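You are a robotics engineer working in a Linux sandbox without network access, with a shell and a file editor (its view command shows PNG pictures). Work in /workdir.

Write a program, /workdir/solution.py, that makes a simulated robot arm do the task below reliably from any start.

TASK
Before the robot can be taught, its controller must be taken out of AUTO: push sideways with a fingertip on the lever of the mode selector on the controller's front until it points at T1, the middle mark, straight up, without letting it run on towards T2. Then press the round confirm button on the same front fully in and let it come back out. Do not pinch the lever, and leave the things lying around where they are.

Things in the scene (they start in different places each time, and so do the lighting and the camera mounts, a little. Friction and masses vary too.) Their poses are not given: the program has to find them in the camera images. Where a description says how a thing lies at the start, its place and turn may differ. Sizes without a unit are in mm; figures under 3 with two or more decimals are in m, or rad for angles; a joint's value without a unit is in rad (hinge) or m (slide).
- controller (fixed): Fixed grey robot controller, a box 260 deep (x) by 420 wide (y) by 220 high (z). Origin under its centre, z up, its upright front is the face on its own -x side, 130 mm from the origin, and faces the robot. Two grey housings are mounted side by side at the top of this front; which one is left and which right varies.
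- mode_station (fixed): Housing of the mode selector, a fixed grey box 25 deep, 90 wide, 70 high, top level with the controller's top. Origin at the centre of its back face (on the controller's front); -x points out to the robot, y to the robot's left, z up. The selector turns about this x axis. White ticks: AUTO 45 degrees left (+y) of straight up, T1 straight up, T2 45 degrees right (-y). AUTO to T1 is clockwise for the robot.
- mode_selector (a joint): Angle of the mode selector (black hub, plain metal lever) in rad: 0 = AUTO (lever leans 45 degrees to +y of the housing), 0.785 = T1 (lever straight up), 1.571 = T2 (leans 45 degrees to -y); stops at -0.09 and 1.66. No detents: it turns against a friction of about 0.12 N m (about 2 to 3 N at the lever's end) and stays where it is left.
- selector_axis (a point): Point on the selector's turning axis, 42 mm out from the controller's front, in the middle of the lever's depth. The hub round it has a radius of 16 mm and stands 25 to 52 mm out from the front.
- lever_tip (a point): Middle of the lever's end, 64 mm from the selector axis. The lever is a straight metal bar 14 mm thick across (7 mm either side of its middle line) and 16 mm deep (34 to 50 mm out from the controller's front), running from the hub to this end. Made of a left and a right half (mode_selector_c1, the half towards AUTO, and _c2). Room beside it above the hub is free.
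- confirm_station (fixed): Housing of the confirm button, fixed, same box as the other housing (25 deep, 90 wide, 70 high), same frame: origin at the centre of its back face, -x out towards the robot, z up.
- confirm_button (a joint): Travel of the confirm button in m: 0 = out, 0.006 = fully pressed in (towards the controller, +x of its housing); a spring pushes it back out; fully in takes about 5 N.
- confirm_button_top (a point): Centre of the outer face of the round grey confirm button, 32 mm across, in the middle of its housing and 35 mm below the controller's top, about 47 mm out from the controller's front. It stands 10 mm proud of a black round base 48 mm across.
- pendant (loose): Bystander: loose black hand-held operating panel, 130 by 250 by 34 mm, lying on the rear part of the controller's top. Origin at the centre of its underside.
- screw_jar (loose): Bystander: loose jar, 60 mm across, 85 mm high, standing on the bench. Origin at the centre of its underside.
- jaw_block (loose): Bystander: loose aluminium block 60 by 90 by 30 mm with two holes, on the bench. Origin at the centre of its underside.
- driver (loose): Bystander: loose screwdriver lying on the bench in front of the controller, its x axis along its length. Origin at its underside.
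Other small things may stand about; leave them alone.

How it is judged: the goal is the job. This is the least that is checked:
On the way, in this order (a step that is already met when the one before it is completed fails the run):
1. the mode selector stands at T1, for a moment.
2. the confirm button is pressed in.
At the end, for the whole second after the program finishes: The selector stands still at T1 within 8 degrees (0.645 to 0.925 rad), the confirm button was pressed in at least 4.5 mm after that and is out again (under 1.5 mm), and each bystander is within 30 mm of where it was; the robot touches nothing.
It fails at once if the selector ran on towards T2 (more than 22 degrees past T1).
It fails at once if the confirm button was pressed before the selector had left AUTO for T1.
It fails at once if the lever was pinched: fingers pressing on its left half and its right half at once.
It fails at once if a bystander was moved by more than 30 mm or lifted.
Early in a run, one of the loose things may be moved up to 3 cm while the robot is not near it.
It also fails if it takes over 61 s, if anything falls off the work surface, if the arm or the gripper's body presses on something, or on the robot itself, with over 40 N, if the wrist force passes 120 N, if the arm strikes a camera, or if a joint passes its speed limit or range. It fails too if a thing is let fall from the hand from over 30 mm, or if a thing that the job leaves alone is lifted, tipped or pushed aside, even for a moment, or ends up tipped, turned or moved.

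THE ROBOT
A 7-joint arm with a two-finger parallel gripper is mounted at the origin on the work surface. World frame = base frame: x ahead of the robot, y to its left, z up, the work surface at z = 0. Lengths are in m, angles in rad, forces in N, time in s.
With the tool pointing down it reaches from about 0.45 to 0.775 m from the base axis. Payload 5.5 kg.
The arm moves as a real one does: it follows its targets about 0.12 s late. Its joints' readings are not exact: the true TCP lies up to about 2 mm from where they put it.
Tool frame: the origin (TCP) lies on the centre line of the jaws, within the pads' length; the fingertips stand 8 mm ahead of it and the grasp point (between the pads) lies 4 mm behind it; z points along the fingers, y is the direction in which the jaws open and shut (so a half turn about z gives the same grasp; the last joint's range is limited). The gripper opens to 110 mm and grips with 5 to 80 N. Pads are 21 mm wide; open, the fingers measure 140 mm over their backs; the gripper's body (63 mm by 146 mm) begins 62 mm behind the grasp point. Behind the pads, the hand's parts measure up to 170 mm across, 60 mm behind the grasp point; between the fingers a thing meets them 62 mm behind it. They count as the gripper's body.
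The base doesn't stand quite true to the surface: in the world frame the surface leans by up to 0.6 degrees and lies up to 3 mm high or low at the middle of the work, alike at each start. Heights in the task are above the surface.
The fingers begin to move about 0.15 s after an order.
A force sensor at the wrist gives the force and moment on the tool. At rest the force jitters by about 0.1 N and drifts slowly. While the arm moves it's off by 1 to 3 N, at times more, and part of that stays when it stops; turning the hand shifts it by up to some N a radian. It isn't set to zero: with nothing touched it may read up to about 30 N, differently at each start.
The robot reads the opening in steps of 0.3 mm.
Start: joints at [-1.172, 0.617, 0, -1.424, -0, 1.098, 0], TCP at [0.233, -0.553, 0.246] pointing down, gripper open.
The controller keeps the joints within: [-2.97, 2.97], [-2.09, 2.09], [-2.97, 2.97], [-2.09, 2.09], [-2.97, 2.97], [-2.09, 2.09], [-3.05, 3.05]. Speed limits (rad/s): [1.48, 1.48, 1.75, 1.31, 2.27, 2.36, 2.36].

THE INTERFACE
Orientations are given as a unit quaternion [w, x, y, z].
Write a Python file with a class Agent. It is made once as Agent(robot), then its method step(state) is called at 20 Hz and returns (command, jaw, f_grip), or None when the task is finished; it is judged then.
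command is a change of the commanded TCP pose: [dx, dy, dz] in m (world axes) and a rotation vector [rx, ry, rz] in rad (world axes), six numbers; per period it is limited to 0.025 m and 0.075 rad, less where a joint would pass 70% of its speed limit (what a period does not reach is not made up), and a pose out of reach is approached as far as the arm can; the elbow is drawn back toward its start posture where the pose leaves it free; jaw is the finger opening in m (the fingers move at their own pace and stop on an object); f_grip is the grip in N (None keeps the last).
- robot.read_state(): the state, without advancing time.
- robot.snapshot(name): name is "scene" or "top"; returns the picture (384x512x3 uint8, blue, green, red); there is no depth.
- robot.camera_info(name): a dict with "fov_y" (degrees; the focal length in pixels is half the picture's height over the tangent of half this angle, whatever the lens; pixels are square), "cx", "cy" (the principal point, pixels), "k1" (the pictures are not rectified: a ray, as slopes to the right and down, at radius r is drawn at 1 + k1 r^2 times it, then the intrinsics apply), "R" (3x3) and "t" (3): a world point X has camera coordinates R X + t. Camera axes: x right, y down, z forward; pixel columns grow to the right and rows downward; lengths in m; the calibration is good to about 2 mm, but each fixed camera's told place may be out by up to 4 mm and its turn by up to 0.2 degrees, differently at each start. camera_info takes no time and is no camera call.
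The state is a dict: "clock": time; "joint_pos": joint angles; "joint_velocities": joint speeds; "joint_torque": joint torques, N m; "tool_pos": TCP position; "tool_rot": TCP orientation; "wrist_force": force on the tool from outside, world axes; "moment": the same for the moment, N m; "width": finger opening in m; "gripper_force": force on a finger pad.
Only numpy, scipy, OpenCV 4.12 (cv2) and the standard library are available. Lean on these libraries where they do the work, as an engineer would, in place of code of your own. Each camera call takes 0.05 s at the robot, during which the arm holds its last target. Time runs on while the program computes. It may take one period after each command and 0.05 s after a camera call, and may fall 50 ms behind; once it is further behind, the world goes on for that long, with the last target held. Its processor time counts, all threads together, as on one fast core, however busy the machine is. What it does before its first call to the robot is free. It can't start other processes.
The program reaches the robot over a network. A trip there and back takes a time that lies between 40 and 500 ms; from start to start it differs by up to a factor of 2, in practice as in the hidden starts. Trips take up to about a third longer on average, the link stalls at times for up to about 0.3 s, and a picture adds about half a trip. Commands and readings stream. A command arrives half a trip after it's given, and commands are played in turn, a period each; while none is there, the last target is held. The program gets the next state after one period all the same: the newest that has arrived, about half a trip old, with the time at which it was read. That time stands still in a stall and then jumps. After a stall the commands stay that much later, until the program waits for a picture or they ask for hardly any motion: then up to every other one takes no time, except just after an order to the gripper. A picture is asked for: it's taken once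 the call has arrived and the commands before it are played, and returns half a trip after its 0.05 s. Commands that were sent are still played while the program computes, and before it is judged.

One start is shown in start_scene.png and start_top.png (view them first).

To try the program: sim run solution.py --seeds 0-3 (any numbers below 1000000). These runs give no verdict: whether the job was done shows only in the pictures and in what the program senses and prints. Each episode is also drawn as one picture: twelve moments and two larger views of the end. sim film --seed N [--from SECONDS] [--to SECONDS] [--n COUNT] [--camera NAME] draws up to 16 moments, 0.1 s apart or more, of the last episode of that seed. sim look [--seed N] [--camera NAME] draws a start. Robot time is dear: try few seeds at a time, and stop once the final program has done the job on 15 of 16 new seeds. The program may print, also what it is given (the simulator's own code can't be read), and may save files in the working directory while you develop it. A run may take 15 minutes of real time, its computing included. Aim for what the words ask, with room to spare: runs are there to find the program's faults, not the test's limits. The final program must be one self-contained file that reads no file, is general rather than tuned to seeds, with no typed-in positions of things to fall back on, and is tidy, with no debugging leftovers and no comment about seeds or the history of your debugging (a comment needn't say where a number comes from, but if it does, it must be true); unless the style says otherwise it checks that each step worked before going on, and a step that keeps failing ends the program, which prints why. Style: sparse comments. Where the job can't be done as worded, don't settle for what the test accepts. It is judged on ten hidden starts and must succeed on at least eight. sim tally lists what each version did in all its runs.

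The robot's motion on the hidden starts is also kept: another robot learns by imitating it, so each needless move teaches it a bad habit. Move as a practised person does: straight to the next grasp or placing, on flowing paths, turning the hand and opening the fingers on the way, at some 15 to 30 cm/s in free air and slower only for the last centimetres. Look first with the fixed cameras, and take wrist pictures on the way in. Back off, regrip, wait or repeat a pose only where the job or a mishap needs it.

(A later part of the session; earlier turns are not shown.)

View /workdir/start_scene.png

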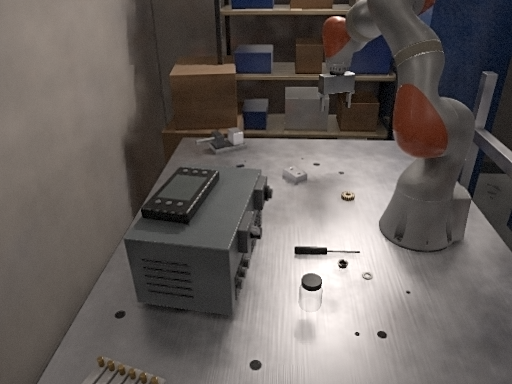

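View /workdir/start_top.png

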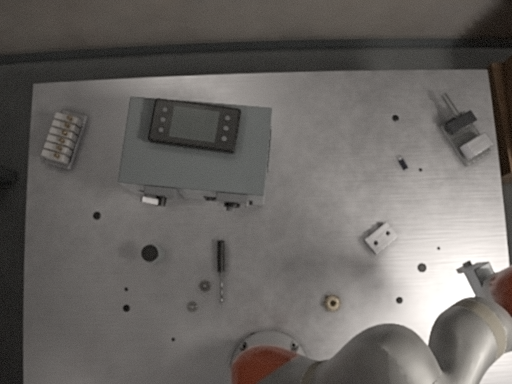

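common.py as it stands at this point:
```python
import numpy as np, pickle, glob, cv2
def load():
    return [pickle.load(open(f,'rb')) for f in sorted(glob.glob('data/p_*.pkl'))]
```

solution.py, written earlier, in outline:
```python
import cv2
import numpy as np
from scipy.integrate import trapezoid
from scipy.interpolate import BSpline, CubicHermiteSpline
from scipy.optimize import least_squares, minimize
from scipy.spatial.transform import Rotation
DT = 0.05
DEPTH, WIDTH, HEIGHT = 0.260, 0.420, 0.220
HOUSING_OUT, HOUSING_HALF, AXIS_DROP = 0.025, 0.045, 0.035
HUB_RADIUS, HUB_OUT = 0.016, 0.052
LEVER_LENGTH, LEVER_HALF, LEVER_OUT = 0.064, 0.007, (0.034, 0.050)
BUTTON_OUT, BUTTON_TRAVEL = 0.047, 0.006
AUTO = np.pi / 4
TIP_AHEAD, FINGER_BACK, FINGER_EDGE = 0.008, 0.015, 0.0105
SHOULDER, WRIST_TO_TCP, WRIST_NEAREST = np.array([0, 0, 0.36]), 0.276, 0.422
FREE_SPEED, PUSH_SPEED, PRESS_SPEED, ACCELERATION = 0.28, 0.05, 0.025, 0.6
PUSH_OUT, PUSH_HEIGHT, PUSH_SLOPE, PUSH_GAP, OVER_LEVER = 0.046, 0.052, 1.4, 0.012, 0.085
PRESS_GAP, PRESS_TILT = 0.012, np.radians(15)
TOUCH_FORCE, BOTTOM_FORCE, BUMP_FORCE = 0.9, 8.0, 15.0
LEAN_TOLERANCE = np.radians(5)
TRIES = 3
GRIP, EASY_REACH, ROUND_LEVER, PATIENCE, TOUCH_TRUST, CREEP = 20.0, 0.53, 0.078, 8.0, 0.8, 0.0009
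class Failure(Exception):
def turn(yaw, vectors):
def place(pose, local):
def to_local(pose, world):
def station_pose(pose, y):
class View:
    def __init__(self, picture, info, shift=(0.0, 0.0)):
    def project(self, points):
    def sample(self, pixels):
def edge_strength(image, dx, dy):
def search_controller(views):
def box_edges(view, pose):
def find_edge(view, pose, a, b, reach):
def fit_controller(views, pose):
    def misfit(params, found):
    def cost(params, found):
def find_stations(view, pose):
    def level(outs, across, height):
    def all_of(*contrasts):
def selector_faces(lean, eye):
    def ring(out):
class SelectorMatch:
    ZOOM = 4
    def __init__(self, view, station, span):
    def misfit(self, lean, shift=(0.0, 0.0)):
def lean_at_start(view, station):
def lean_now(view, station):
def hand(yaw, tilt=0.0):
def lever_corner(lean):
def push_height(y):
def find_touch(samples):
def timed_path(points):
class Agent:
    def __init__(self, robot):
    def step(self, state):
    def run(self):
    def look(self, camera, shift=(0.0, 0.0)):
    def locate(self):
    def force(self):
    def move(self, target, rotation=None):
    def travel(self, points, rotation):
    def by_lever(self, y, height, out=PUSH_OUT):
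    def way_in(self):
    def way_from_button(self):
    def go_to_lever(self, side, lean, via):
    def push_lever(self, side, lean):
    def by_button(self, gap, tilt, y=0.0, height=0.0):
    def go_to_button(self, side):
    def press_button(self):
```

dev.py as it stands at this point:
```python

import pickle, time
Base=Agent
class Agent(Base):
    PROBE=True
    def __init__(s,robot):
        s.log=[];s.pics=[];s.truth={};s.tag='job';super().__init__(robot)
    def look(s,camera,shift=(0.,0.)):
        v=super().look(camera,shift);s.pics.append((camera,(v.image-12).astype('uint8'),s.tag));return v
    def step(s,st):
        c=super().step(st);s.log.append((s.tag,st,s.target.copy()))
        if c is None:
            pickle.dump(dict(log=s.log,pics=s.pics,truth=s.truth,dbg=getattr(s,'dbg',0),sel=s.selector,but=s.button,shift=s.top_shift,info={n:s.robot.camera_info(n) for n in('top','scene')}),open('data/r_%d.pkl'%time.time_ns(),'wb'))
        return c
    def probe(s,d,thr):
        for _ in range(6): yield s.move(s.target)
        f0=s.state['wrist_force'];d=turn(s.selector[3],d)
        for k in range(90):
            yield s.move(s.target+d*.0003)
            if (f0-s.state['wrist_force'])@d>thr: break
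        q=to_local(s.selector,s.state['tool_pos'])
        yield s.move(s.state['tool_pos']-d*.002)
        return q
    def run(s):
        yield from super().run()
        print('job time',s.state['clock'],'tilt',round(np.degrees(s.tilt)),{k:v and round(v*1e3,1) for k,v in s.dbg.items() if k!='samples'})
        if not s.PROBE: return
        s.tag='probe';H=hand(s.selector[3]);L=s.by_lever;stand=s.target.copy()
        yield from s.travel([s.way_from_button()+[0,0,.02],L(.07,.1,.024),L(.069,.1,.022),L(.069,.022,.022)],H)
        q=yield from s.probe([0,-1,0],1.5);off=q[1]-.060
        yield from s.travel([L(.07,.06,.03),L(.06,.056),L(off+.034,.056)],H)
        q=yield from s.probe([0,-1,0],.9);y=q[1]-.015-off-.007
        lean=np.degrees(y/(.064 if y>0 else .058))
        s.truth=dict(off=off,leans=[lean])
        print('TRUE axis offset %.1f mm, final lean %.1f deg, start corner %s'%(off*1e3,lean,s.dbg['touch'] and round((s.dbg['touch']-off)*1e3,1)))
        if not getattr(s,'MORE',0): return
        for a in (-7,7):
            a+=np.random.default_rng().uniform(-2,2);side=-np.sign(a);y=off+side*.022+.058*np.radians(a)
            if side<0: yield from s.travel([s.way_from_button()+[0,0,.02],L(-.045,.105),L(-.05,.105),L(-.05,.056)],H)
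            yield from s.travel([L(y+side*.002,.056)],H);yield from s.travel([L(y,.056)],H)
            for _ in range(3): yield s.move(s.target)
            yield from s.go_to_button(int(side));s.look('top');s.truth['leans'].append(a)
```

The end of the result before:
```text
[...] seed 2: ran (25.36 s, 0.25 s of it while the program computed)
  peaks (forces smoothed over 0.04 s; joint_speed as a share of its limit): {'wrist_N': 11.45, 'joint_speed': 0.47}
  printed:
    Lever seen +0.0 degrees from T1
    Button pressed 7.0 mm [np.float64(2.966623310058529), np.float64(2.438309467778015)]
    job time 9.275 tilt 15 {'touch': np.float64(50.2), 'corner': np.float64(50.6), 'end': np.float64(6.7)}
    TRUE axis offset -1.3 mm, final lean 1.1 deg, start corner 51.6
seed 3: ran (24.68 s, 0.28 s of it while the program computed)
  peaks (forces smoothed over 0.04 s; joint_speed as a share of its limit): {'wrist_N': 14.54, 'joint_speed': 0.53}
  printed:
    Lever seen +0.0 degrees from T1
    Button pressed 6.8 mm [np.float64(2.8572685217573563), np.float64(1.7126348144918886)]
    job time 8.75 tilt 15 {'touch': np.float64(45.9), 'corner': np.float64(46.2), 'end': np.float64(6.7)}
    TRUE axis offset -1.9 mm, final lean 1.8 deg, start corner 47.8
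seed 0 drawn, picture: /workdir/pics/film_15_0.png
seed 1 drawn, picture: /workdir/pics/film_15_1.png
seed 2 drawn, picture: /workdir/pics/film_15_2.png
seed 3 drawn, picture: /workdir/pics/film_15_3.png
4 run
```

```bash
cd /workdir; sim run run.py --seeds 4-7 | grep -v drawn; cat > t6.py <<'E'
from common import *; from solution import *
def cases():
    for f in sorted(glob.glob('data/r_*')):
        d=pickle.load(open(f,'rb'))
        if not d['truth']: continue
        tops=[p for n,p,t in d['pics'] if n=='top']
        for a,pic in zip(d['truth']['leans'],tops[-len(d['truth']['leans']):]):
            yield a,View(pic,d['info']['top'],d['shift']),d['sel'],View(tops[0],d['info']['top'],d['shift'])
if __name__=='__main__':
    T=[]
    for a,v,s,v0 in cases():
        g=np.stack(np.meshgrid(np.arange(-.01,-.07,-.0003),np.arange(.045,-.045,-.0003),[0.02],indexing='ij'),-1)[:,:,0]
        im=v.sample(v.project(place(s,g)))-12;im=np.clip(im*240/np.percentile(im,99),0,255).astype('uint8')
        G=v.project(place(s,g))
        faces=selector_faces(np.radians(a),to_local(s,v.eye))
        for F,c in((faces[5],(0,0,255)),(np.array([[-.052,.016,0],[-.052,-.016,0],[-.025,.016,0],[-.025,-.016,0]]),(0,255,0))):
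          for u in v.project(place(s,F)):
            i,j=np.unravel_index(np.linalg.norm(G-u,axis=-1).argmin(),G.shape[:2]);cv2.circle(im,(int(j),int(i)),2,c,-1)
        cv2.putText(im,'%.1f'%a,(5,190),0,.7,(255,0,0),2);T.append(im)
    while len(T)%6:T.append(T[0]*0)
    cv2.imwrite('a.png',np.vstack([np.hstack(T[i:i+6]) for i in range(0,len(T),6)]))
E
python3 t6.py
```

View /workdir/a.png

```text
seed 4: ran (25.97 s, 0.27 s of it while the program computed)
  peaks (forces smoothed over 0.04 s; joint_speed as a share of its limit): {'wrist_N': 13.04, 'joint_speed': 0.46}
  printed:
    Lever seen +0.0 degrees from T1
    Button pressed 7.3 mm [np.float64(3.5073476542837687), np.float64(1.997098685463368)]
    job time 9.9833 tilt 15 {'touch': np.float64(45.7), 'corner': np.float64(48.4), 'end': np.float64(4.8)}
    TRUE axis offset -5.0 mm, final lean 4.6 deg, start corner 50.7
seed 5: ran (25.04 s, 0.28 s of it while the program computed)
  peaks (forces smoothed over 0.04 s; joint_speed as a share of its limit): {'wrist_N': 16.18, 'joint_speed': 0.67}
  printed:
    Lever seen +0.0 degrees from T1
    Button pressed 7.5 mm [np.float64(2.9195731584186), np.float64(2.0329246453329333)]
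    job time 10.8833 tilt 15 {'touch': np.float64(50.2), 'corner': np.float64(50.8), 'end': np.float64(6.5)}
    TRUE axis offset -2.6 mm, final lean 10.8 deg, start corner 52.9
seed 6: ran (26.18 s, 0.26 s of it while the program computed)
  peaks (forces smoothed over 0.04 s; joint_speed as a share of its limit): {'wrist_N': 28.43, 'joint_speed': 0.39}
  printed:
    Lever seen +0.0 degrees from T1
    Button pressed 7.2 mm [np.float64(3.521649769430906), np.float64(2.9864784510891145)]
    job time 11.225 tilt 8 {'touch': np.float64(49.1), 'corner': np.float64(49.0), 'end': np.float64(7.0)}
    TRUE axis offset -0.9 mm, final lean 10.8 deg, start corner 49.9
seed 7: ran (25.23 s, 0.28 s of it while the program computed)
  peaks (forces smoothed over 0.04 s; joint_speed as a share of its limit): {'wrist_N': 19.95, 'joint_speed': 0.4}
  printed:
    Lever seen +0.0 degrees from T1
    Button pressed 7.3 mm [np.float64(2.9155886536554587), np.float64(1.9607253660050445)]
    job time 9.4917 tilt 6 {'touch': np.float64(48.1), 'corner': np.float64(47.0), 'end': np.float64(7.9)}
    TRUE axis offset -1.4 mm, final lean 2.4 deg, start corner 49.5
4 run
```

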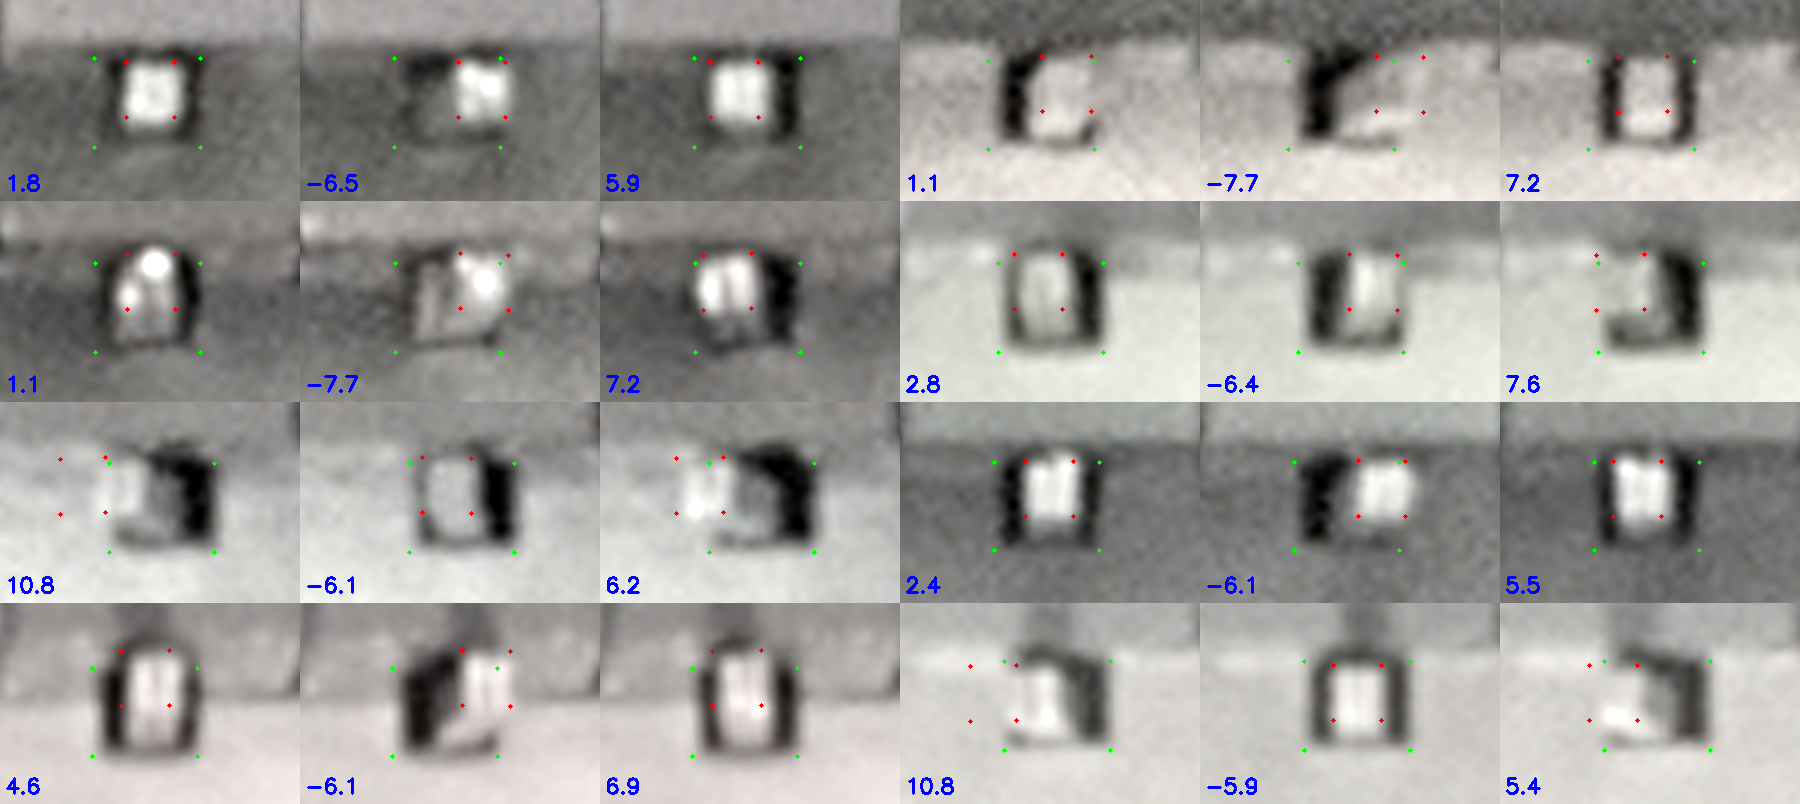

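```bash
cd /workdir; cat > t7.py <<'E'
from common import *; from solution import *; import sys
np.set_printoptions(suppress=True,precision=1,linewidth=150)
for f in sorted(glob.glob('data/r_*'))[-4:]:
    d=pickle.load(open(f,'rb'));L=d['log'];F=np.array([s['wrist_force'] for _,s,_ in L]);F=F-F[0];n=np.linalg.norm(F,axis=1)
    job=np.array([t=='job' for t,_,_ in L])
    print(f,d['truth'],'peak job',n[job].max().round(1),'probe',n[~job].max().round(1),'j4',max(abs(s['joint_pos'][3]) for _,s,_ in L))
    if d['truth']['leans'][0]>10:
      for k in range(len(L)):
        t,s,c=L[k]
        if 4<s['clock']<18 and (k%2==0 or n[k]>5): print(t,round(s['clock'],2),to_local(d['sel'],c)*1e3,to_local(d['sel'],s['tool_pos'])*1e3,turn(-d['sel'][3],F[k]))
      break
E
python3 t7.py
```

```text
data/r_1799223480983504506.pkl {'off': np.float64(-0.0026415716378371187), 'leans': [np.float64(10.77308946975163), -6.074493641066512, 6.224422762833421]} peak job 11.9 probe 16.7 j4 2.0451956789121706
job 4.04 [-45.7  41.2  93. ] [-43.2 -29.4  93.1] [ 1.5 -1.6  1.4]
job 4.14 [-46.   56.3  93. ] [-44.   -1.9  93.1] [-0.9 -0.1 -0.5]
job 4.24 [-46.   66.4  90.9] [-45.   23.2  93.1] [1.4 1.2 0.3]
job 4.34 [-46.   73.8  83. ] [-45.6  43.1  93. ] [0.5 1.1 1.4]
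job 4.44 [-46.   78.8  67.7] [-45.9  57.4  92.6] [0.3 1.4 1.1]
job 4.54 [-46.   80.3  46.4] [-45.9  67.4  88.8] [-0.6 -0.3  1.3]
job 4.64 [-46.   79.7  28.5] [-45.9  74.5  79.2] [0.7 1.  1.2]
job 4.73 [-46.   78.6  16.6] [-45.9  78.5  64.4] [-0.2  1.6  1.6]
job 4.84 [-46.   77.9  10.6] [-45.9  79.9  43.3] [-1.   0.7 -1. ]
job 4.94 [-46.   77.4  10.5] [-46.   79.4  27. ] [-0.8  0.3 -1.3]
job 5.04 [-46.   75.2  13.5] [-46.1  78.4  16.3] [ 0.4  0.4 -1.6]
job 5.14 [-46.   72.3  17.6] [-46.1  77.8  11.4] [ 0.3 -0.1 -0.9]
job 5.24 [-46.   69.4  21.7] [-46.1  76.8  11.5] [-0.1 -0.2 -0.3]
job 5.34 [-46.   66.5  25.8] [-46.1  74.5  14.5] [ 0.1  0.2 -0.8]
job 5.44 [-46.   63.6  29.9] [-46.   71.8  18.4] [-0.1 -0.3 -0.7]
job 5.53 [-46.   60.7  33.9] [-46.   69.1  22.1] [ 0.3 -0.4 -0.5]
job 5.64 [-46.   57.7  37.9] [-46.   65.9  26.5] [-0.3 -0.5 -0.2]
job 5.74 [-46.   54.4  41.6] [-46.   63.2  30.6] [ 0.2  2.1 -1.8]
job 5.84 [-46.   50.9  45.1] [-46.   60.3  34.6] [-0.2  1.5 -1.1]
job 5.94 [-46.   47.1  48.3] [-46.   57.2  38.5] [-0.6  1.8 -1.9]
job 6.04 [-46.   43.   51.1] [-46.   53.9  42.2] [ 0.5  1.4 -1.9]
job 6.14 [-46.   38.7  53.7] [-46.   50.3  45.6] [-0.1  1.9 -1.9]
job 6.24 [-46.   34.3  55.9] [-46.   46.4  48.7] [-0.3  1.8 -2. ]
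job 6.34 [-46.   29.9  57.7] [-46.   42.3  51.5] [-0.1  1.6 -1.8]
job 6.44 [-46.   26.2  58.9] [-46.   38.1  54. ] [ 0.1  2.2 -2. ]
job 6.54 [-46.   23.5  59.6] [-46.   33.6  56.1] [ 0.2  1.7 -2.2]
job 6.64 [-46.   21.8  60. ] [-46.   29.4  57.8] [ 0.3  1.7 -1.6]
job 6.74 [-46.   22.2  60. ] [-46.   26.   58.9] [-0.3  0.9 -1.4]
job 6.84 [-47.9  27.2  60. ] [-46.   23.5  59.6] [ 0.1  1.1 -2. ]
job 6.94 [-55.3  30.9  60. ] [-46.   22.2  59.9] [-0.5  0.8 -1.8]
job 7.04 [-65.6  31.1  59.9] [-46.4  23.7  60. ] [ 1.  -1.1  0. ]
job 7.14 [-72.4  26.4  59.2] [-49.8  27.8  59.9] [ 1.  -0.3 -0.1]
job 7.24 [-76.8  15.1  57.3] [-57.9  30.6  59.9] [0.  0.2 0.3]
job 7.34 [-78.   -2.7  54.4] [-66.5  29.7  59.7] [-0.9  0.8  0.7]
job 7.44 [-77.7 -26.   49.8] [-72.9  23.6  58.7] [-0.5  0.8  0.7]
job 7.53 [-77.  -52.5  43.3] [-76.3  12.4  56.9] [-0.8  1.   0.7]
job 7.64 [-75.9 -78.9  36. ] [-77.4  -7.6  53.4] [-0.   0.7  0.3]
job 7.74 [ -74.8 -105.2   28.4] [-77.1 -31.3  48.3] [-0.   0.5 -0.1]
job 7.84 [ -73.7 -131.3   21. ] [-76.2 -57.3  41.8] [-0.6 -1.1 -0.1]
job 7.94 [ -72.8 -153.3   14.7] [-75.2 -83.6  34.5] [ 1.  -0.2 -0.6]
job 8.04 [ -72.1 -169.9    9.9] [ -74.1 -109.9   27. ] [ 0.6  0.9 -0.4]
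job 8.14 [ -71.6 -180.9    6.8] [ -73.2 -134.9   19.9] [ 0.8 -1.5 -0.6]
job 8.24 [ -71.4 -186.4    5.2] [ -72.4 -155.7   13.9] [ 0.  -0.9 -1.1]
job 8.34 [ -70.1 -187.1    5. ] [ -71.9 -171.1    9.5] [-0.3 -0.9 -0.4]
job 8.63 [ -67.6 -187.1    5. ] [ -71.4 -186.8    5.1] [-0.1 -0.3 -0.2]
job 8.73 [ -65.1 -187.1    5. ] [ -70.6 -187.     5. ] [-0.2 -0.3 -0.1]
job 8.82 [ -62.7 -187.1    5. ] [ -68.7 -187.1    5. ] [-0.4 -0.2  0.2]
job 8.93 [ -60.2 -187.1    5. ] [ -66.1 -187.1    5. ] [-0.2 -0.4  0.3]
job 9.03 [ -57.7 -187.1    5. ] [ -63.7 -187.1    5. ] [-0.5 -0.5 -0.1]
job 9.13 [ -55.2 -187.1    5. ] [ -61.2 -187.1    5. ] [-0.3  0.2  0.2]
job 9.23 [ -55.2 -187.1    5. ] [ -58.8 -187.1    5. ] [-2.6 -0.4  0.8]
job 9.33 [ -55.2 -187.1    5. ] [ -56.6 -187.1    4.9] [-3.  -0.3  1.7]
job 9.43 [ -54.8 -187.1    5. ] [ -55.7 -187.1    4.9] [-4.2 -0.4  1.9]
job 9.53 [ -54.6 -187.1    5. ] [ -55.5 -187.1    4.9] [-4.4 -0.6  2. ]
job 9.58 [ -54.5 -187.1    5. ] [ -55.4 -187.1    4.9] [-4.7 -0.6  2.1]
job 9.62 [ -54.3 -187.1    5. ] [ -55.2 -187.1    4.9] [-4.4 -0.5  2. ]
job 9.68 [ -54.2 -187.1    5. ] [ -55.1 -187.1    4.9] [-4.5 -0.6  2.2]
job 9.73 [ -54.  -187.1    5. ] [ -54.9 -187.1    4.9] [-4.6 -0.2  2.3]
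job 9.78 [ -53.9 -187.1    5. ] [ -54.8 -187.1    4.9] [-4.5 -0.1  2.2]
job 9.83 [ -53.8 -187.1    5. ] [ -54.7 -187.1    4.9] [-4.8  0.1  2.3]
job 9.88 [ -53.7 -187.1    5. ] [ -54.6 -187.1    4.9] [-4.9  0.2  2.3]
job 9.93 [ -53.5 -187.1    5. ] [ -54.4 -187.1    4.9] [-4.9  0.1  2.3]
job 9.98 [ -53.4 -187.1    5. ] [ -54.3 -187.1    4.9] [-4.9  0.1  2.2]
job 10.03 [ -53.3 -187.1    5. ] [ -54.2 -187.1    4.9] [-5.   0.   2.3]
job 10.08 [ -53.2 -187.1    5. ] [ -54.1 -187.1    4.9] [-5.  -0.   2.2]
job 10.13 [ -53.  -187.1    5. ] [ -53.9 -187.1    4.9] [-5.   0.2  2.3]
job 10.18 [ -52.9 -187.1    5. ] [ -53.8 -187.2    4.9] [-6.3  0.   2.8]
job 10.23 [ -52.9 -187.1    5. ] [ -53.8 -187.2    4.9] [-7.3 -0.3  3.2]
job 10.28 [ -53.5 -187.1    5. ] [ -53.7 -187.2    4.8] [-8.6 -0.5  3.7]
job 10.33 [ -54.7 -187.1    5. ] [ -53.7 -187.2    4.8] [-9.8 -0.3  4.4]
job 10.38 [ -56.5 -187.1    5. ] [ -53.7 -187.1    4.8] [-10.8   0.    5. ]
job 10.43 [ -58.9 -187.1    5. ] [ -53.7 -187.1    4.8] [-10.3   0.4   4.9]
job 10.48 [ -61.9 -187.1    5. ] [ -53.9 -187.1    4.8] [-5.8  0.2  3.3]
job 10.53 [ -64.6 -187.1    5. ] [ -54.5 -187.1    4.9] [-4.1  0.2  2.2]
job 10.63 [ -68.7 -187.1    5. ] [ -57.7 -187.1    4.9] [-2.3  0.2  0.9]
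job 10.72 [ -71.  -187.1    5. ] [ -62.  -187.1    5. ] [ 0.4 -0.4  0. ]
job 10.83 [ -71.3 -187.1    5. ] [ -66.9 -187.1    5. ] [-0.5 -0.1 -0.1]
probe 10.93 [ -71.3 -187.1    8. ] [ -69.9 -187.1    5. ] [-0.9 -0.4  0.1]
probe 11.03 [ -71.3 -186.7   16.9] [ -71.1 -187.1    5.1] [-0.6 -0.3 -0.1]
probe 11.13 [ -70.9 -184.9   31.6] [ -71.4 -187.1    7. ] [-0.3 -0.3 -1.2]
probe 11.23 [ -69.9 -179.3   51.5] [ -71.4 -186.8   13.7] [ 0.  -0.7 -1.8]
probe 11.33 [ -67.9 -168.6   71. ] [ -71.1 -185.5   26.1] [-0.2 -1.4 -1.5]
probe 11.43 [ -65.1 -153.5   86.6] [ -70.1 -181.2   43.7] [-1.2 -1.6  0.2]
probe 11.53 [ -61.4 -133.2   98.5] [ -68.3 -172.5   63. ] [-0.3 -1.7  0.8]
probe 11.63 [ -56.7 -107.5  106.5] [ -65.8 -159.2   79.9] [ 0.1 -1.2  1.4]
probe 11.73 [-51.7 -80.4 110.1] [ -62.4 -140.9   93.2] [-0.8 -1.9 -0.1]
probe 11.83 [-46.7 -53.  110.4] [ -58.  -117.6  102.9] [-0.2 -1.8  1.7]
probe 11.93 [-41.6 -25.6 109.9] [-53.1 -91.3 108.3] [ 0.5 -1.2  1.2]
probe 12.03 [-36.5   1.7 109.3] [-48.2 -64.1 110.2] [-0.2 -0.9  1.4]
probe 12.13 [-31.7  26.9 108.8] [-43.2 -36.8 110.1] [1.  0.4 1.1]
probe 12.23 [-28.   46.3 108.5] [-38.1  -9.4 109.7] [ 0.2 -0.4  1.4]
probe 12.33 [-25.3  59.9 108.2] [-33.3  16.5 109.2] [-0.9  1.4  1. ]
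probe 12.43 [-23.6  67.6 108. ] [-29.4  38.  108.7] [ 0.2  0.8 -0.1]
probe 12.53 [-22.9  69.5 107.9] [-26.6  52.8 108.3] [ 0.3  0.5 -0.4]
probe 12.63 [-22.6  69.3 103.4] [-24.4  63.9 108.1] [0.5 0.4 0.1]
probe 12.73 [-22.3  69.2  93. ] [-23.3  68.3 107.7] [-0.   0.6  0.4]
probe 12.83 [-22.1  69.1  76.6] [-22.7  69.2 104.8] [ 0.1 -0.1  1.3]
probe 12.93 [-22.   69.   56.7] [-22.3  69.3  96.7] [ 0.2 -0.7  1.2]
probe 13.03 [-22.   69.   41.9] [-22.1  69.2  82.6] [-0.9 -0.6  1.1]
probe 13.13 [-22.  69.  33.] [-22.   69.2  64.5] [-0.3  0.3 -1. ]
probe 13.23 [-22.  69.  30.] [-22.   69.   48.2] [-0.5 -0.3 -1.8]
probe 13.33 [-22.  69.  30.] [-22.   68.9  37. ] [ 0.1  0.2 -1.4]
probe 13.43 [-22.  69.  30.] [-22.1  68.9  31.6] [ 0.  -0.5 -0.9]
probe 13.53 [-22.  69.  30.] [-22.   69.   30.3] [-0.1 -0.5 -0.3]
probe 13.63 [-22.   68.4  30. ] [-22.  69.  30.] [-0.2 -0.5 -0.2]
probe 13.73 [-22.   67.8  30. ] [-22.  69.  30.] [-0.1 -0.4 -0. ]
probe 13.83 [-22.   67.2  30. ] [-22.   68.6  30. ] [-0.  -0.4 -0. ]
probe 13.93 [-22.   66.6  30. ] [-22.  68.  30.] [ 0.2 -0.4  0.1]
probe 14.03 [-22.  66.  30.] [-22.   67.4  30. ] [-0.  -0.4  0.1]
probe 14.13 [-22.   65.4  30. ] [-22.   66.8  30. ] [-0.2 -0.3  0.1]
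probe 14.23 [-22.   64.8  30. ] [-22.   66.2  30. ] [ 0.2 -0.2  0.2]
probe 14.33 [-22.   64.2  30. ] [-22.   65.6  30. ] [ 0.1 -0.3  0.1]
probe 14.43 [-22.   63.6  30. ] [-22.  65.  30.] [ 0.1 -0.4 -0.1]
probe 14.53 [-22.  63.  30.] [-22.   64.4  30. ] [-0.2 -0.3  0.1]
probe 14.63 [-22.   62.4  30. ] [-22.   63.8  30. ] [ 0.  -0.2  0.1]
probe 14.73 [-22.   61.8  30. ] [-22.   63.2  30. ] [-0.1 -0.2  0.1]
probe 14.83 [-22.   61.2  30. ] [-22.   62.6  30. ] [-0.2 -0.5  0.4]
probe 14.93 [-22.   60.6  30. ] [-22.  62.  30.] [-0.3 -0.5  0.2]
probe 15.03 [-22.  60.  30.] [-22.   61.4  30. ] [-0.3 -0.1  0.3]
probe 15.13 [-22.   59.4  30. ] [-22.   60.8  30. ] [-0.3 -0.4  0.3]
probe 15.23 [-22.   58.8  30. ] [-22.   60.2  30. ] [-0.5 -0.4  0.2]
probe 15.26 [-22.   58.2  30. ] [-22.   60.1  30. ] [-0.6 -0.3  0.1]
probe 15.43 [-22.   57.6  30. ] [-22.   59.2  30. ] [-0.1 -0.3 -0. ]
probe 15.53 [-22.  57.  30.] [-22.  59.  30.] [-0.3 -0.2 -0.1]
probe 15.63 [-22.   56.4  30. ] [-22.   58.5  30. ] [-0.2 -0.4 -0.2]
probe 15.73 [-22.   55.8  30. ] [-22.   57.9  30. ] [-0.1 -0.4 -0.1]
probe 15.83 [-22.   59.4  30. ] [-22.   57.4  30. ] [-0.1  3.4 -0.5]
probe 15.88 [-22.1  59.5  30.7] [-22.   57.3  30. ] [ 0.3  6.2 -1.8]
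probe 15.93 [-22.6  60.1  32.7] [-22.   57.2  30. ] [ 0.6  9.3 -3. ]
probe 15.98 [-23.3  61.   36. ] [-22.   57.2  30.1] [ 1.1 12.3 -4. ]
probe 16.03 [-24.4  62.2  40.6] [-22.   57.1  30.1] [ 1.6 15.7 -5.3]
probe 16.07 [-26.   63.7  46.5] [-22.1  57.2  30.1] [ 1.2 13.1 -5.4]
probe 16.13 [-28.2  65.2  53.3] [-22.1  57.7  30.1] [ 0.2 -0.9 -0.2]
probe 16.23 [-32.7  66.6  63. ] [-22.4  59.3  31.5] [ 0.2 -0.2 -1.4]
probe 16.33 [-37.1  65.5  66.1] [-23.7  61.1  37.1] [ 0.3 -0.9 -1. ]
probe 16.43 [-41.7  60.7  65.1] [-26.5  63.8  47.4] [ 0.9 -0.5 -0.6]
probe 16.53 [-45.   48.9  64.3] [-30.5  65.9  58.1] [0.  0.3 1. ]
probe 16.63 [-45.9  37.7  64. ] [-34.9  65.9  64.1] [-0.3  0.3  1.5]
probe 16.73 [-46.   32.1  64. ] [-39.4  62.8  65.2] [0.  1.1 0.4]
probe 16.83 [-46.   31.4  64. ] [-43.3  54.3  64.6] [-0.8 -0.   0.1]
probe 16.93 [-46.   31.4  64. ] [-45.2  43.1  64.2] [-0.1 -1.4  0.5]
probe 17.03 [-46.   31.4  64. ] [-45.8  35.2  64.1] [-0.1 -1.5  0.5]
probe 17.13 [-46.   31.1  64. ] [-45.9  32.1  64.1] [-0.2 -1.1  0.3]
probe 17.23 [-46.   30.5  64. ] [-46.   31.5  64. ] [ 0.  -0.4  0.1]
probe 17.33 [-46.   32.6  64. ] [-46.   31.2  64. ] [ 0.  -0.1  0.3]
probe 17.43 [-46.   26.7  64. ] [-46.1  31.   64. ] [-0.2 -1.4  0.1]
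probe 17.53 [-46.   18.2  64. ] [-46.   32.2  64. ] [ 0.   1.  -0.2]
probe 17.63 [-46.   15.2  64. ] [-46.1  29.1  63.9] [-0.4  0.8 -0. ]
probe 17.73 [-46.   13.7  64. ] [-46.  22.  64.] [ 0.2 -0.8 -0.3]
probe 17.83 [-46.   13.2  64. ] [-45.9  17.2  64.2] [-0.7  1.7  2.2]
probe 17.93 [-46.   13.2  64. ] [-45.9  14.9  64.2] [0.3 1.5 2.4]
```

```bash
cd /workdir; sed -i 's/for _ in range(6): yield s.move(s.target)/for _ in range(12): yield s.move(s.target)/' dev.py; cat > t8.py <<'E'
from common import *; import solution as S; from solution import *
from scipy.optimize import brentq, lsq_linear
import itertools,sys
np.set_printoptions(suppress=True,precision=1,linewidth=200)
cv2.setNumThreads(1)
class M(SelectorMatch):
    G=2.2;B=.6;W=1.2;P=0
    def misfit(self, lean, shift=(0.0, 0.0)):
        station = np.append(place(self.station, [*shift, 0]), self.station[3])
        faces = selector_faces(lean, to_local(station, self.view.eye))
        labels = np.zeros(self.size[::-1] * self.ZOOM, np.uint8)
        for label, face in enumerate(faces, 1):
            outline = (self.view.project(place(station, face)) - self.corner + 0.5) * self.ZOOM - 0.5
            cv2.fillConvexPoly(labels, cv2.convexHull(np.round(outline * 16).astype(np.int32)), label, shift=4)
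        cover = np.eye(len(faces) + 1, dtype=np.float32)[:, 1:][labels]
        cover = cv2.GaussianBlur(cv2.resize(cover, None, fx=1 / self.ZOOM, fy=1 / self.ZOOM, interpolation=cv2.INTER_AREA), (5, 5), self.B)[self.rows, self.cols]
        basis = np.c_[cover, self.ground * (1 - cover.sum(1, keepdims=True))]
        g=self.colours.mean(1);g=g/np.median(g);w=g**-self.W
        A,b=basis*w[:,None],g**self.G*w
        if self.P:
            dark=np.percentile(g,3)**self.G
            E=np.eye(A.shape[1])[[2,6]]*self.P; A=np.r_[A,E]; b=np.r_[b,[dark*self.P]*2]
        c=np.linalg.lstsq(A,b,rcond=1e-3)[0]
        return np.mean((A@c-b)**2)
S.SelectorMatch=M
R=[]
for f in sorted(glob.glob('data/r_*')):
    d=pickle.load(open(f,'rb'))
    if not d['truth']: continue
    V=[View(p,d['info'][n]) for n,p,t in d['pics'][:2]]
    p,q=fit_controller(V,search_controller(V));st=find_stations(V[0],p)
    off=d['truth']['off']+.0002;d['truth']['leans'][0]=np.degrees((d['dbg']['end']-off-.007)/.064)
    l0=brentq(lambda l:lever_corner(l)-(d['dbg']['touch']-off),0,1.2)
    tops=[View(p,d['info']['top'],V[0].shift) for n,p,t in d['pics'] if n=='top'][-len(d['truth']['leans']):]
    R.append((V[0],station_pose(p,st[0]),np.degrees(l0),list(zip(d['truth']['leans'],tops)),place(d['sel'],[0,off,0])))
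if __name__=='__main__':
  print(np.array([r[2] for r in R]))
  for M.G,M.W,M.B,M.P in [(1,0,.6,0),(2.2,1.2,.6,0),(2.2,1.2,.8,0),(2.2,1.2,.8,10),(2.2,1.7,.8,10),(2.2,1.7,.6,10),(1,.5,.6,10),(1,1,.6,10),(1,1,.6,0)]:
    e0=[];e1=[];eo=[]
    for v,s,l0,ups,ax in R:
        l,s2=lean_at_start(v,s);e0.append(np.degrees(l)-l0);eo.append(to_local(s2,ax)[1]*1e3)
        for a,u in ups:
            m=M(u,s2,(-.035,.04));A=np.arange(-21,22,1.);e1.append(A[np.argmin([m.misfit(np.radians(x)) for x in A])]-a)
    print((M.G,M.W,M.B,M.P),'start',np.array([np.mean(e0),np.std(e0)]),'off',np.array([np.mean(eo),np.std(eo)]),'up',np.array([np.median(e1),np.std(e1)]),np.array(e1).round().astype(int))
E
python3 t8.py; python3 t7.py | grep data
```

```text
[41.4 42.  46.7 39.7 48.6 43.8 45.4 44.3]
(1, 0, 0.6, 0) start [-1.9  0.8] off [-2.3  1.8] up [-0.4  2.1] [ 0 -1 -1 -5 -6 -1  0  1  1  4  0  0 -1  3 -1 -1 -1 -1  0  0 -3  2  0  0]
(2.2, 1.2, 0.6, 0) start [-1.4  1.1] off [-1.9  1.9] up [-0.2  2.9] [ 0 -1 -1 -7 -6 -1  2  1  1  0  0 -1  1  0  0  0  0  0  0 -1 -2 10  0  0]
(2.2, 1.2, 0.8, 0) start [-1.1  1.6] off [-1.8  1.8] up [-0.   3.9] [-10   0  -1  -9  -5  -1   2   1   1   1   0   2   1   0   0   0   0   0   0  -2  -3  11   0   0]
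(2.2, 1.2, 0.8, 10) start [0.3 2.6] off [-1.5  1.9] up [0.2 5.7] [-10 -13  11  -8  -7  -1   2   2   1   6   0   9   1   1   2   0   0   0   0  -2  -1  11  -1   4]
(2.2, 1.7, 0.8, 10) start [-1.9  7.7] off [-1.4  1.8] up [0.7 6.8] [ 12 -13  11  -9 -13   0   2   1  14   1   0   7   8   1   1   0   0  -1   0  -4   0  11   1   5]
(2.2, 1.7, 0.6, 10) start [-0.8  2.6] off [-1.9  1.8] up [-0.2  3.9] [-11  -1  -1  -6  -5  -1   2   1   1   0  -1  -1   1   0   2   0   0  -1   0  -1  -2  11   0   5]
(1, 0.5, 0.6, 10) start [-0.8  1.9] off [-2.2  1.9] up [0.1 3.2] [ 0 -1  0 -8 -7 -1  2  1  1  5  0  1  1  3  1  0  0  0 -1 -1 -3  8  0  4]
(1, 1, 0.6, 10) start [-0.8  2. ] off [-2.3  2. ] up [-0.1  2.8] [ 0  0  0 -6 -3 -1  0  0  1  2  0 -1  0  3 -1  0  0  0  0 -1 -3 10 -1  4]
(1, 1, 0.6, 0) start [-2.3  1.3] off [-2.4  1.9] up [-0.5  1.6] [ 0 -1  0 -5 -5 -1  0  1  1  1  0 -1  0  1 -1 -1 -1 -1 -1 -1 -3  0  0  0]
data/r_1799223480983504506.pkl {'off': np.float64(-0.0026415716378371187), 'leans': [np.float64(10.77308946975163), -6.074493641066512, 6.224422762833421]} peak job 11.9 probe 16.7 j4 2.0451956789121706
```

```bash
cd /workdir; cat > t9.py <<'E'
from t8 import *
np.set_printoptions(suppress=True,precision=2,linewidth=220)
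M.G,M.W,M.B,M.P=1,0,.6,0
S2=[lean_at_start(v,s)[1] for v,s,*_ in R]
for W,span,dy in ((1,(-.035,.062),0),(1,(-.035,.04),-.0006),(1,(-.03,.03),-.0006),(.5,(-.03,.03),-.0006),(1.5,(-.03,.03),-.0006)):
  M.W=W;print(W,span,dy);rows=[]
  for (v,s,l0,ups,ax),s2 in zip(R,S2):
    row=[]
    for a,u in ups+[(l0,v)]:
        m=M(u,s2,span);A=np.r_[-24:16,16:52:3];c=np.log([m.misfit(np.radians(x),(0,dy)) for x in A])
        row.append('%5.1f %3d %.2f'%(a,A[c.argmin()],c[abs(A)<=3].min()-c.min()))
    print('  |  '.join(row))
E
python3 t9.py
```

```text
1 (-0.035, 0.062) 0
  1.3   1 0.00  |   -6.5  -7 0.55  |    5.9   6 0.41  |   41.4  40 0.40
  0.7  -4 0.02  |   -7.7 -14 0.31  |    7.2   6 0.32  |   42.0  40 0.61
  0.8   1 0.00  |   -7.7  -7 0.27  |    7.2   8 0.43  |   46.7  46 0.27
  2.0   4 0.00  |   -6.4  -6 0.34  |    7.6   7 0.46  |   39.7  37 0.71
  1.7   1 0.00  |   -6.1  -4 0.00  |    6.2   4 0.04  |   48.6  46 0.91
  1.9   1 0.00  |   -6.1  -7 0.34  |    5.5   5 0.23  |   43.8  43 0.28
  2.3   1 0.00  |   -6.1  -7 0.27  |    6.9   4 0.07  |   45.4  40 0.22
  0.6   3 0.00  |   -5.9  -6 0.36  |    5.4   6 0.11  |   44.3  43 1.36
1 (-0.035, 0.04) -0.0006
  1.3   1 0.00  |   -6.5  -7 0.56  |    5.9   6 0.79  |   41.4  40 0.39
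  0.7  -4 0.01  |   -7.7 -11 0.28  |    7.2   6 0.42  |   42.0  40 0.68
  0.8   3 0.00  |   -7.7  -7 0.47  |    7.2   8 0.57  |   46.7  19 0.11
  2.0   4 0.03  |   -6.4  -6 0.43  |    7.6   8 0.54  |   39.7  40 0.60
  1.7   2 0.00  |   -6.1  -5 0.02  |    6.2   5 0.08  |   48.6  43 0.26
  1.9   2 0.00  |   -6.1  -6 0.41  |    5.5   5 0.65  |   43.8  43 0.39
  2.3   2 0.00  |   -6.1  -7 0.32  |    6.9   6 0.23  |   45.4  22 0.25
  0.6   3 0.00  |   -5.9  -5 0.30  |    5.4   6 0.16  |   44.3  46 0.83
1 (-0.03, 0.03) -0.0006
  1.3   1 0.00  |   -6.5  -7 0.60  |    5.9   6 0.84  |   41.4  28 0.21
  0.7  -4 0.01  |   -7.7 -12 0.30  |    7.2   6 0.47  |   42.0  43 0.59
  0.8   3 0.00  |   -7.7  -7 0.51  |    7.2   8 0.60  |   46.7  19 0.14
  2.0   4 0.03  |   -6.4  -6 0.45  |    7.6   8 0.57  |   39.7  40 0.56
  1.7   2 0.00  |   -6.1  -5 0.03  |    6.2   5 0.09  |   48.6  19 0.08
  1.9   2 0.00  |   -6.1  -6 0.43  |    5.5   5 0.68  |   43.8  25 0.38
  2.3   2 0.00  |   -6.1  -7 0.34  |    6.9   6 0.24  |   45.4  22 0.28
  0.6   3 0.00  |   -5.9  -5 0.32  |    5.4   6 0.17  |   44.3  49 0.74
0.5 (-0.03, 0.03) -0.0006
  1.3   1 0.00  |   -6.5  -7 0.74  |    5.9   6 1.03  |   41.4  28 0.35
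  0.7  -1 0.00  |   -7.7 -12 0.26  |    7.2   6 0.45  |   42.0  43 0.81
  0.8   3 0.00  |   -7.7  -7 0.59  |    7.2   8 0.89  |   46.7  28 0.07
  2.0   4 0.01  |   -6.4  -6 0.42  |    7.6   8 0.64  |   39.7  43 0.89
  1.7   2 0.00  |   -6.1  -3 0.00  |    6.2   5 0.15  |   48.6  46 0.60
  1.9   2 0.00  |   -6.1  -6 0.71  |    5.5   5 0.84  |   43.8  43 0.36
  2.3   2 0.00  |   -6.1  -6 0.33  |    6.9   5 0.23  |   45.4  49 0.36
  0.6   2 0.00  |   -5.9  -6 0.36  |    5.4   6 0.17  |   44.3  49 0.92
1.5 (-0.03, 0.03) -0.0006
  1.3   1 0.00  |   -6.5  -7 0.49  |    5.9   7 0.71  |   41.4  10 0.13
  0.7  -4 0.03  |   -7.7 -11 0.33  |    7.2   6 0.43  |   42.0  46 0.37
  0.8   4 0.04  |   -7.7  -7 0.44  |    7.2   8 0.35  |   46.7  15 0.19
  2.0   4 0.03  |   -6.4  -6 0.42  |    7.6   7 0.42  |   39.7  40 0.18
  1.7   2 0.00  |   -6.1  -6 0.11  |    6.2   6 0.05  |   48.6  -3 0.00
  1.9   2 0.00  |   -6.1  -6 0.21  |    5.5   5 0.58  |   43.8  25 0.33
  2.3   2 0.00  |   -6.1  -8 0.34  |    6.9   7 0.27  |   45.4  22 0.08
  0.6   3 0.00  |   -5.9  -5 0.27  |    5.4   6 0.18  |   44.3  49 0.52
```

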